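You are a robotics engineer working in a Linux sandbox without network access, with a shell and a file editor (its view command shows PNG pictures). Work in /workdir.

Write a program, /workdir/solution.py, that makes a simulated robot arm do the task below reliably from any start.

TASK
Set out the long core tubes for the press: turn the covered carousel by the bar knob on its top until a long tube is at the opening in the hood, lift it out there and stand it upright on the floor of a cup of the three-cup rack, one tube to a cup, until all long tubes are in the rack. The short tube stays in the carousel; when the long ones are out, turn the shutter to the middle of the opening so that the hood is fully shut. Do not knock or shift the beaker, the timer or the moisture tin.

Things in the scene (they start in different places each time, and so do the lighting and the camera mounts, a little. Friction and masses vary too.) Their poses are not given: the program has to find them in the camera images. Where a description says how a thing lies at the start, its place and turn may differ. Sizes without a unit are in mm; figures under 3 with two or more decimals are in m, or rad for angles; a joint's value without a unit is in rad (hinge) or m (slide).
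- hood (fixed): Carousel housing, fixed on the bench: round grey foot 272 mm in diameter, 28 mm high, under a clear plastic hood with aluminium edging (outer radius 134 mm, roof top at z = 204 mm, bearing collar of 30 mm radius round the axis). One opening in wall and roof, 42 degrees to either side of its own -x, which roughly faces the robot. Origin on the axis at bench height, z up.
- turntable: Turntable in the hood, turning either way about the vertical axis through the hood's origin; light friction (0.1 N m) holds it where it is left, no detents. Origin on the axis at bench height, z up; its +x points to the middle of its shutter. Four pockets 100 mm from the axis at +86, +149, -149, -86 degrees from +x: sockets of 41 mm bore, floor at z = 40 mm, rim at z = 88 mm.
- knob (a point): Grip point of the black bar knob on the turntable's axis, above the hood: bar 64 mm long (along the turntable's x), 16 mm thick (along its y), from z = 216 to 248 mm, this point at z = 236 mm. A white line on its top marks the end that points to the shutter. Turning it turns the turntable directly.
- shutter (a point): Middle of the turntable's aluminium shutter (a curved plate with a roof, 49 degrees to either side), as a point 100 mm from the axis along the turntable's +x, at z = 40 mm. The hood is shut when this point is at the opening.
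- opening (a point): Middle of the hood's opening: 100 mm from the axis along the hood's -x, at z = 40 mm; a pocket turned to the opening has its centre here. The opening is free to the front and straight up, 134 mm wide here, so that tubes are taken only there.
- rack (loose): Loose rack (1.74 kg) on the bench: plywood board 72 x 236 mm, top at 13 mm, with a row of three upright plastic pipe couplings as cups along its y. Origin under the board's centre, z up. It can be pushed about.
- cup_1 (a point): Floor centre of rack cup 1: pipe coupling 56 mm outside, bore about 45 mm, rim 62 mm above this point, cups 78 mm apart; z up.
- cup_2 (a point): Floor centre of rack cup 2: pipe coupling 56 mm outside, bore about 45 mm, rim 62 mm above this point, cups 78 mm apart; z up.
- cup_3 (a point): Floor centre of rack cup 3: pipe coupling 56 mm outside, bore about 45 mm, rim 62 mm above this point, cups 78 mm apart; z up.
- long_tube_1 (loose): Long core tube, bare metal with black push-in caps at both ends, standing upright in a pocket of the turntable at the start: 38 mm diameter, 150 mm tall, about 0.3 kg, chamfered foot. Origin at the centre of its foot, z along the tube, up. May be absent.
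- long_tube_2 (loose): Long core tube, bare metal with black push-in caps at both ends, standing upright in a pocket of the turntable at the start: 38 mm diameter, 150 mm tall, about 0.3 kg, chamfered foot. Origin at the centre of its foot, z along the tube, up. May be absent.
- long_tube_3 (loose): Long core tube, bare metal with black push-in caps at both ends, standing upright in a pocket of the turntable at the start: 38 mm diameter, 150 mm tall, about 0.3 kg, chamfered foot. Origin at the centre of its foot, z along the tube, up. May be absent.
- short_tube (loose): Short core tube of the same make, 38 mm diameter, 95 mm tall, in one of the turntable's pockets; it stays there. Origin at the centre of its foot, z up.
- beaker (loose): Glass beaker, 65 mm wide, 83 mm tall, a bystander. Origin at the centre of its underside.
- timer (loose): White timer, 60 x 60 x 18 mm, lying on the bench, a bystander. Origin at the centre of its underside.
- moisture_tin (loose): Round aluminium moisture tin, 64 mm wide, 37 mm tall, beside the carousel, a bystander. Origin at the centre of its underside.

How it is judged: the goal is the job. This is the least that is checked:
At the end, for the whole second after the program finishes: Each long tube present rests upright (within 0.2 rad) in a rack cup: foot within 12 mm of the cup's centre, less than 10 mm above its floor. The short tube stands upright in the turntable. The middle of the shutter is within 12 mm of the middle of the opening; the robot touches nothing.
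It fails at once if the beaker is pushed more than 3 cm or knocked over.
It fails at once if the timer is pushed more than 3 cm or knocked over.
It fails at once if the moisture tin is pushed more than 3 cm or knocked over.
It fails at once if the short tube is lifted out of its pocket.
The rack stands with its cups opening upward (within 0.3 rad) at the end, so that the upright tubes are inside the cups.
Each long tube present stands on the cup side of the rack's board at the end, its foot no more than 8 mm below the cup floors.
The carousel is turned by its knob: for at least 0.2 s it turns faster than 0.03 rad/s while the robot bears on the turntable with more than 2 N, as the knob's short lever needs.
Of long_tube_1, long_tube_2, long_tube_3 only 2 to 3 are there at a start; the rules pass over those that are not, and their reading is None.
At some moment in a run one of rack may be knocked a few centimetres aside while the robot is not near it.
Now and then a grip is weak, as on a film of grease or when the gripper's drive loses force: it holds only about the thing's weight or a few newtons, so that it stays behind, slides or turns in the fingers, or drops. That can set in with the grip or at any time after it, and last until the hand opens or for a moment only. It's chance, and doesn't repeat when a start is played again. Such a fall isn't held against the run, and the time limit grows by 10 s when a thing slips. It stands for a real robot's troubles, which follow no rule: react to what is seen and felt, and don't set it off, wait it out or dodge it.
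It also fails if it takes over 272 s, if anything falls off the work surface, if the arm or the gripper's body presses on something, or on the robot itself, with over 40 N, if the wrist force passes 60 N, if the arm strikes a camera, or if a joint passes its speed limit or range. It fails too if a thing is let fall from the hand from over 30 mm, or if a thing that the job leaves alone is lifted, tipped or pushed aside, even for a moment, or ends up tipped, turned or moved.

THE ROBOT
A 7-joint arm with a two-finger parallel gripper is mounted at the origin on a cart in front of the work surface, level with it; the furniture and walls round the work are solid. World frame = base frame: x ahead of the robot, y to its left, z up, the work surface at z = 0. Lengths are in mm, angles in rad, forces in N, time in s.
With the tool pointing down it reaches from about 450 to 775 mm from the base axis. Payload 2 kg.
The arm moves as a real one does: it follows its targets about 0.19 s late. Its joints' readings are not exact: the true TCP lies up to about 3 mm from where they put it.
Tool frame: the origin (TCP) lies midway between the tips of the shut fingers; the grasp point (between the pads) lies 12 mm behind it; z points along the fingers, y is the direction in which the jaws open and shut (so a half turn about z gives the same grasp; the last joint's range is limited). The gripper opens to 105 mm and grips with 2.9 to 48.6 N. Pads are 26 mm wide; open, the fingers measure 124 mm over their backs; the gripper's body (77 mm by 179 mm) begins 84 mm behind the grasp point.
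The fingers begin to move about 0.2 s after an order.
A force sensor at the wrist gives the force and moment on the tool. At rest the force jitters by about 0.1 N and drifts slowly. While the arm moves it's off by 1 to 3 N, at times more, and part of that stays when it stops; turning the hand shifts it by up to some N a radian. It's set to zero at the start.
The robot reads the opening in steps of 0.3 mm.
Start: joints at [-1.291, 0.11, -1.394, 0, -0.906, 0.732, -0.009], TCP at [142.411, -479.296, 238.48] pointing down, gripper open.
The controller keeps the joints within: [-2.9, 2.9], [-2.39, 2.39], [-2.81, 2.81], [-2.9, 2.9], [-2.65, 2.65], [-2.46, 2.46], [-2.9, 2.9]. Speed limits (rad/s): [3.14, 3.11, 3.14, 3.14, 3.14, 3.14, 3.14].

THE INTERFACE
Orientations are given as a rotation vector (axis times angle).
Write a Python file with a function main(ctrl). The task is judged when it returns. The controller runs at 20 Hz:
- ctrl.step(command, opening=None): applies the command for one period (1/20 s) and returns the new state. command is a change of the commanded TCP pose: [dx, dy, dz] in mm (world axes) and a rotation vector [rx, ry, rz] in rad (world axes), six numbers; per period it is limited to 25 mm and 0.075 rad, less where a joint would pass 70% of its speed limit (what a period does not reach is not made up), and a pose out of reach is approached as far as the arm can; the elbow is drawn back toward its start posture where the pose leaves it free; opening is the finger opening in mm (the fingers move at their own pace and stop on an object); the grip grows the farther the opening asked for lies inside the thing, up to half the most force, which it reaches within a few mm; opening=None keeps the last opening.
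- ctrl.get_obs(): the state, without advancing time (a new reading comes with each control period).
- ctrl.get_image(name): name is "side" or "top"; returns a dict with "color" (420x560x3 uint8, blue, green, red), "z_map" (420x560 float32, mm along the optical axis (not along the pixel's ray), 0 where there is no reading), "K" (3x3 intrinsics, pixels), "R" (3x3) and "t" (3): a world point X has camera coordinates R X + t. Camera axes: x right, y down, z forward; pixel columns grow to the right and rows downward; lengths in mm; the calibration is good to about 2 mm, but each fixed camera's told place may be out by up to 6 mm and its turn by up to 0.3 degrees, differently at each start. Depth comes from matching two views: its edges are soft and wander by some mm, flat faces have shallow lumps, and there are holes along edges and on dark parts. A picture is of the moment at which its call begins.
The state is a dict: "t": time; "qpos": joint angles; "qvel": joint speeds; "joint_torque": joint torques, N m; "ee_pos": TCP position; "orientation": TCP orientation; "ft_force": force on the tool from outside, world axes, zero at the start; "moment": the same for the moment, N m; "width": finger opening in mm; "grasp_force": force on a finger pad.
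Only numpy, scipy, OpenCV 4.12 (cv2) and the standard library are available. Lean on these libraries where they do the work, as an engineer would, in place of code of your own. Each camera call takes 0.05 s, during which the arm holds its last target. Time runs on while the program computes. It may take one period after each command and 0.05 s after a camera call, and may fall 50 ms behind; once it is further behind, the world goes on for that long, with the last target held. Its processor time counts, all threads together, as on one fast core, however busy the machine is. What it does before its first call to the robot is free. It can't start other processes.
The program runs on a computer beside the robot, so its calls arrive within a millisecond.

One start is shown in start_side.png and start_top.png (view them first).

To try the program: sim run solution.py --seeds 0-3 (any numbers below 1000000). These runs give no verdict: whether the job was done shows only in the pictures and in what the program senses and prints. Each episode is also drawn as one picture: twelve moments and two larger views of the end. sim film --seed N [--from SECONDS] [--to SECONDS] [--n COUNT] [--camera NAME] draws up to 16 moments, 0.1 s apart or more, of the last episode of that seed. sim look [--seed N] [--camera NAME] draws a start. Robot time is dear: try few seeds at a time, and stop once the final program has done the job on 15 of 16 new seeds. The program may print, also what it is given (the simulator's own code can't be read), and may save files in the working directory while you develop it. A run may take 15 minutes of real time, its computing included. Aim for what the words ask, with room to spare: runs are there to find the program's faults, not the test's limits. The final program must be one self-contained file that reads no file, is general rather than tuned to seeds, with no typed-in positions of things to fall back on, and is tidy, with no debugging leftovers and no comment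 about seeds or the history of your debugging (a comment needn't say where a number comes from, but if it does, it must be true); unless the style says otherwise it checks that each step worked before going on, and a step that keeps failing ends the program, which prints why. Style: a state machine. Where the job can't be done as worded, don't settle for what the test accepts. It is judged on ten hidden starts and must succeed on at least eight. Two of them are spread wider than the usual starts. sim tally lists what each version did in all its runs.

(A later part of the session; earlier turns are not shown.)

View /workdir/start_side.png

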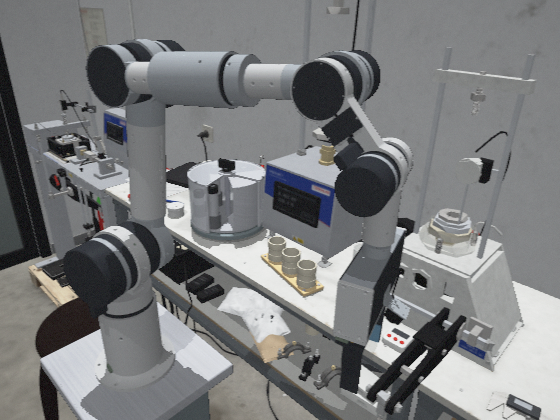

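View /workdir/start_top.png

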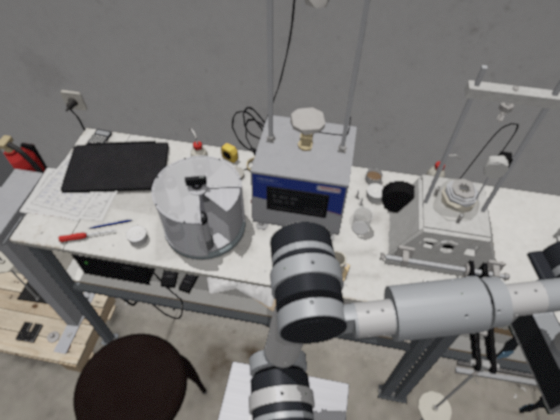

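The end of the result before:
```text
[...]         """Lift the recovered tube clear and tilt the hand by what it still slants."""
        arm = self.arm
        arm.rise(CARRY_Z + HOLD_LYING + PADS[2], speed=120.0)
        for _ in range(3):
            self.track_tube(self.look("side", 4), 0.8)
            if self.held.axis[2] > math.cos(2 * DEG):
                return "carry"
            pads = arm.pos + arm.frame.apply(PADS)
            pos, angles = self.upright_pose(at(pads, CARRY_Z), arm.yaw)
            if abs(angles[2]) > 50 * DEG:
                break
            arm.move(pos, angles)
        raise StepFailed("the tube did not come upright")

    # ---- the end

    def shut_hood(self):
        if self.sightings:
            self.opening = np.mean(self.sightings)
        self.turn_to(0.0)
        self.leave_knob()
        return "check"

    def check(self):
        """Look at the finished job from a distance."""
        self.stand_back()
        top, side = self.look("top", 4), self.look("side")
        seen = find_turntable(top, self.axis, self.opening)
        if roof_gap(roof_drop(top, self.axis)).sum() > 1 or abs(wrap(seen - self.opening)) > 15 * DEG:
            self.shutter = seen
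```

View /workdir/pics/part_6_104.png

View /workdir/pics/film_50_104.png

```bash
cd /workdir && sed -n 1200,1260p solution.py; cat hook.py; cat lg.py
```

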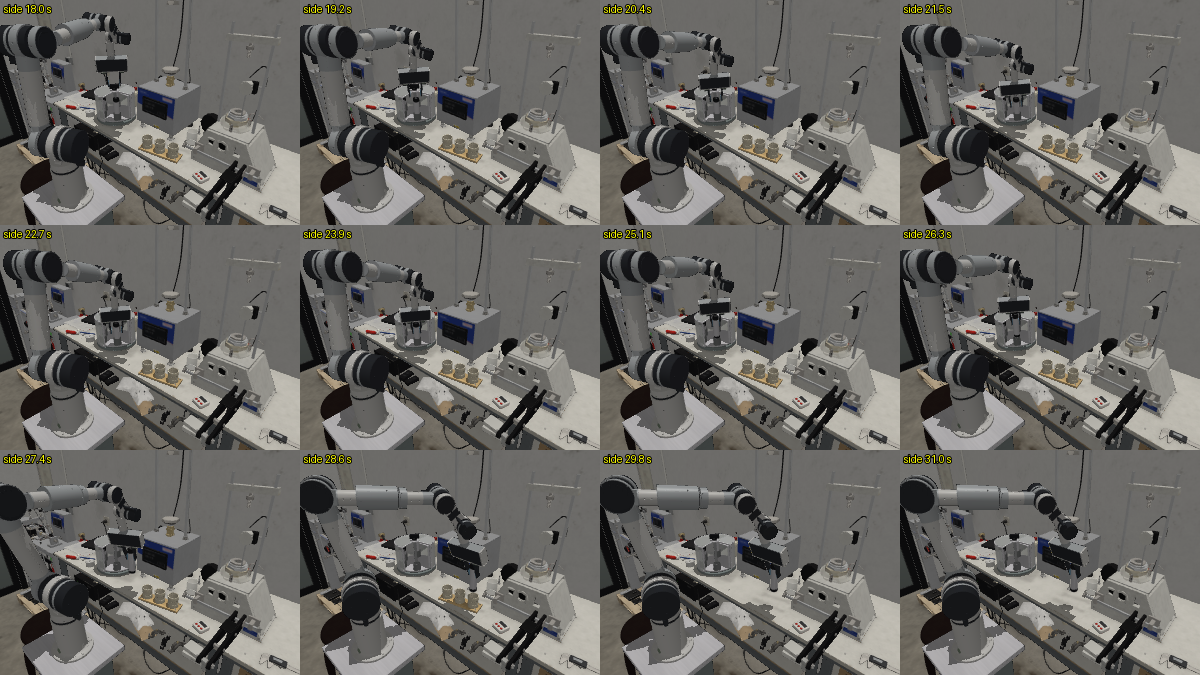

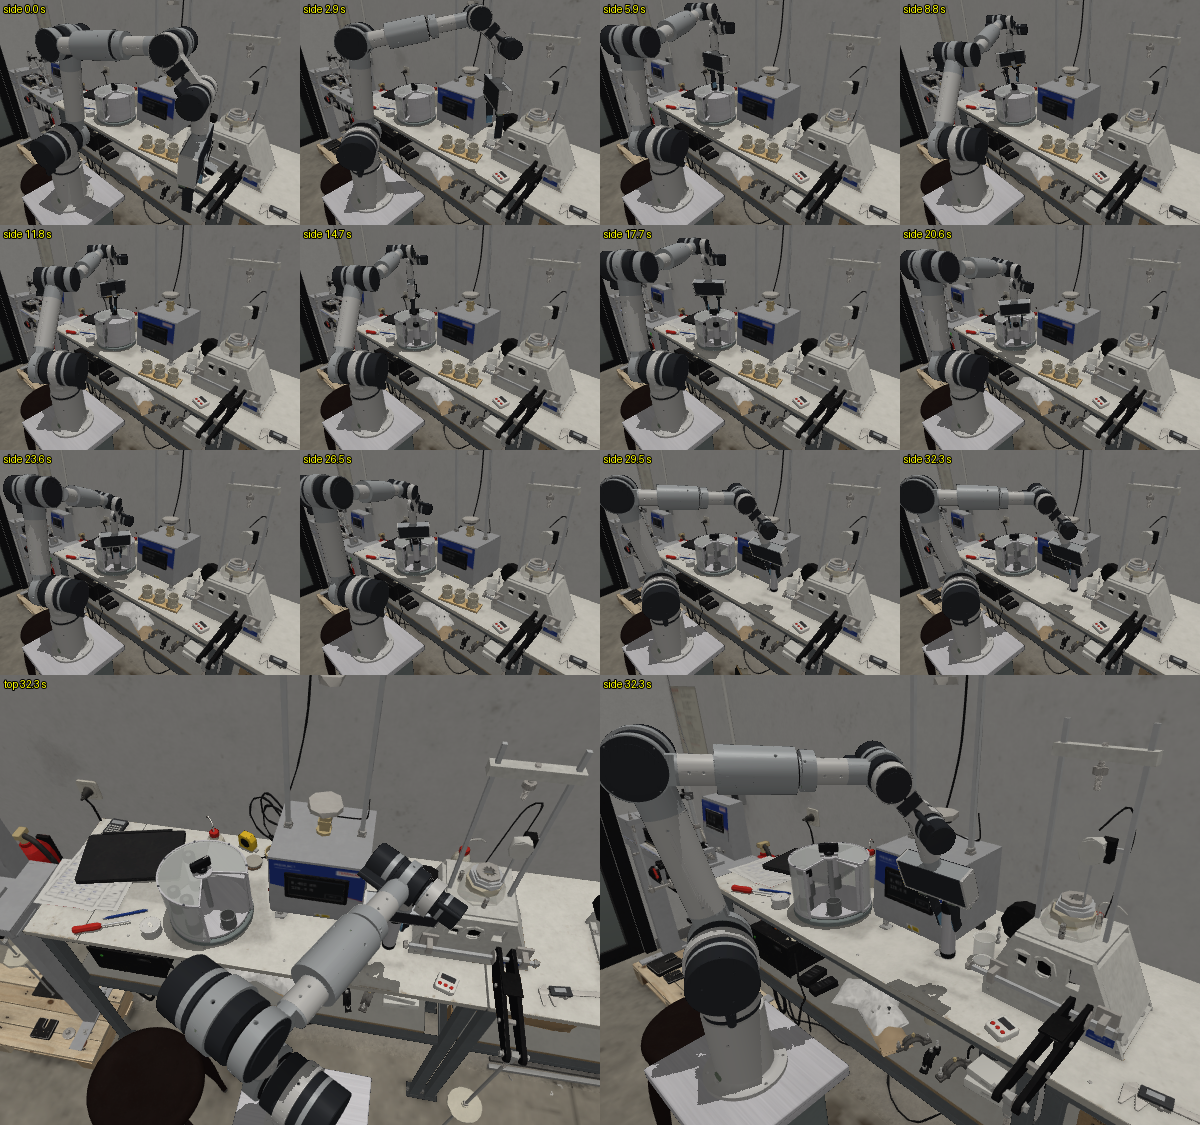

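```text
            self.shutter = seen
            raise StepFailed("the hood is not shut", "shut_hood")
        self.rack = find_rack(side, self.rack)
        standing = sum(cup_has_tube(side, cup) for cup in cups_of(self.rack))
        if standing < max(len(self.filled), FEWEST_LONG_TUBES):
            raise StepFailed(f"only {standing} tubes are seen in the rack")
        return "done"


def main(ctrl):
    Job(ctrl).run()


# ---- development logging
import os, pickle, time, sys, traceback
_LOG, _VIEWS = [], []
def _state():
    f = sys._getframe(2); n = []
    while f:
        if f.f_code.co_name == 'run': break
        n.append(f.f_code.co_name); f = f.f_back
    return n[-1] if n else ''
_step = Arm.step
def _logged(self, *a, **k):
    try: _step(self, *a, **k)
    finally: _LOG.append(dict(self.obs, cp=self.pos, ca=self.angles, tag=_state()))
Arm.step = _logged
_look = Job.look
def _looked(self, camera, count=3):
    v = _look(self, camera, count)
    _VIEWS.append(dict(cam=camera, tag=_state(), obs=self.arm.obs, t=self.ctrl.get_obs()['t'], depth=v.depth, grey=v.grey, K=v.K, R=v.R, eye=v.eye))
    return v
Job.look = _looked
def main(ctrl):
    name = f'data/r{os.urandom(2).hex()}'; print('LOG', name)
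    job = Job(ctrl)
    try: job.run()
    finally:
        weak=[o['t'] for o in _LOG if o['tag'] in('lift_out','carry','align','insert') and o['grasp_force']<18]
        if weak: print('WEAK',weak[0],weak[-1])
        pickle.dump(_LOG, open(name + '.log', 'wb'))
        for v in _VIEWS: v['depth'] = (np.nan_to_num(v['depth']) * 10).clip(0, 65000).astype(np.uint16); v['grey'] = v['grey'].astype(np.uint8)
        pickle.dump(_VIEWS[-85:], open(name + '.views', 'wb'))
import pickle,sys,numpy as np
import solution as S
np.set_printoptions(suppress=True,linewidth=200,precision=2)
def log(n): return pickle.load(open(f'data/{n}.log','rb'))
def views(n):
    out=[]
    for d in pickle.load(open(f'data/{n}.views','rb')):
        z=d['depth'].astype(np.float32)/10
        v=S.View([dict(z_map=z,color=np.dstack([d['grey']]*3),K=d['K'],R=d['R'],t=-d['R']@d['eye'])],(np.eye(3),np.zeros(3)))
        v.meta=d; out.append(v)
    return out
if __name__=='__main__':
    a,b=float(sys.argv[2]),float(sys.argv[3]); k=int(sys.argv[4]) if len(sys.argv)>4 else 1
    for o in [o for o in log(sys.argv[1]) if a<=o['t']<=b][::k]: print(o['tag'],round(o['t'],2),o['cp'].round(1),o['ee_pos'].round(1),o['qpos'][6].round(2),o['ft_force'].round(1),o['moment'].round(2),round(o['width'],1),round(o['grasp_force'],1))
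```

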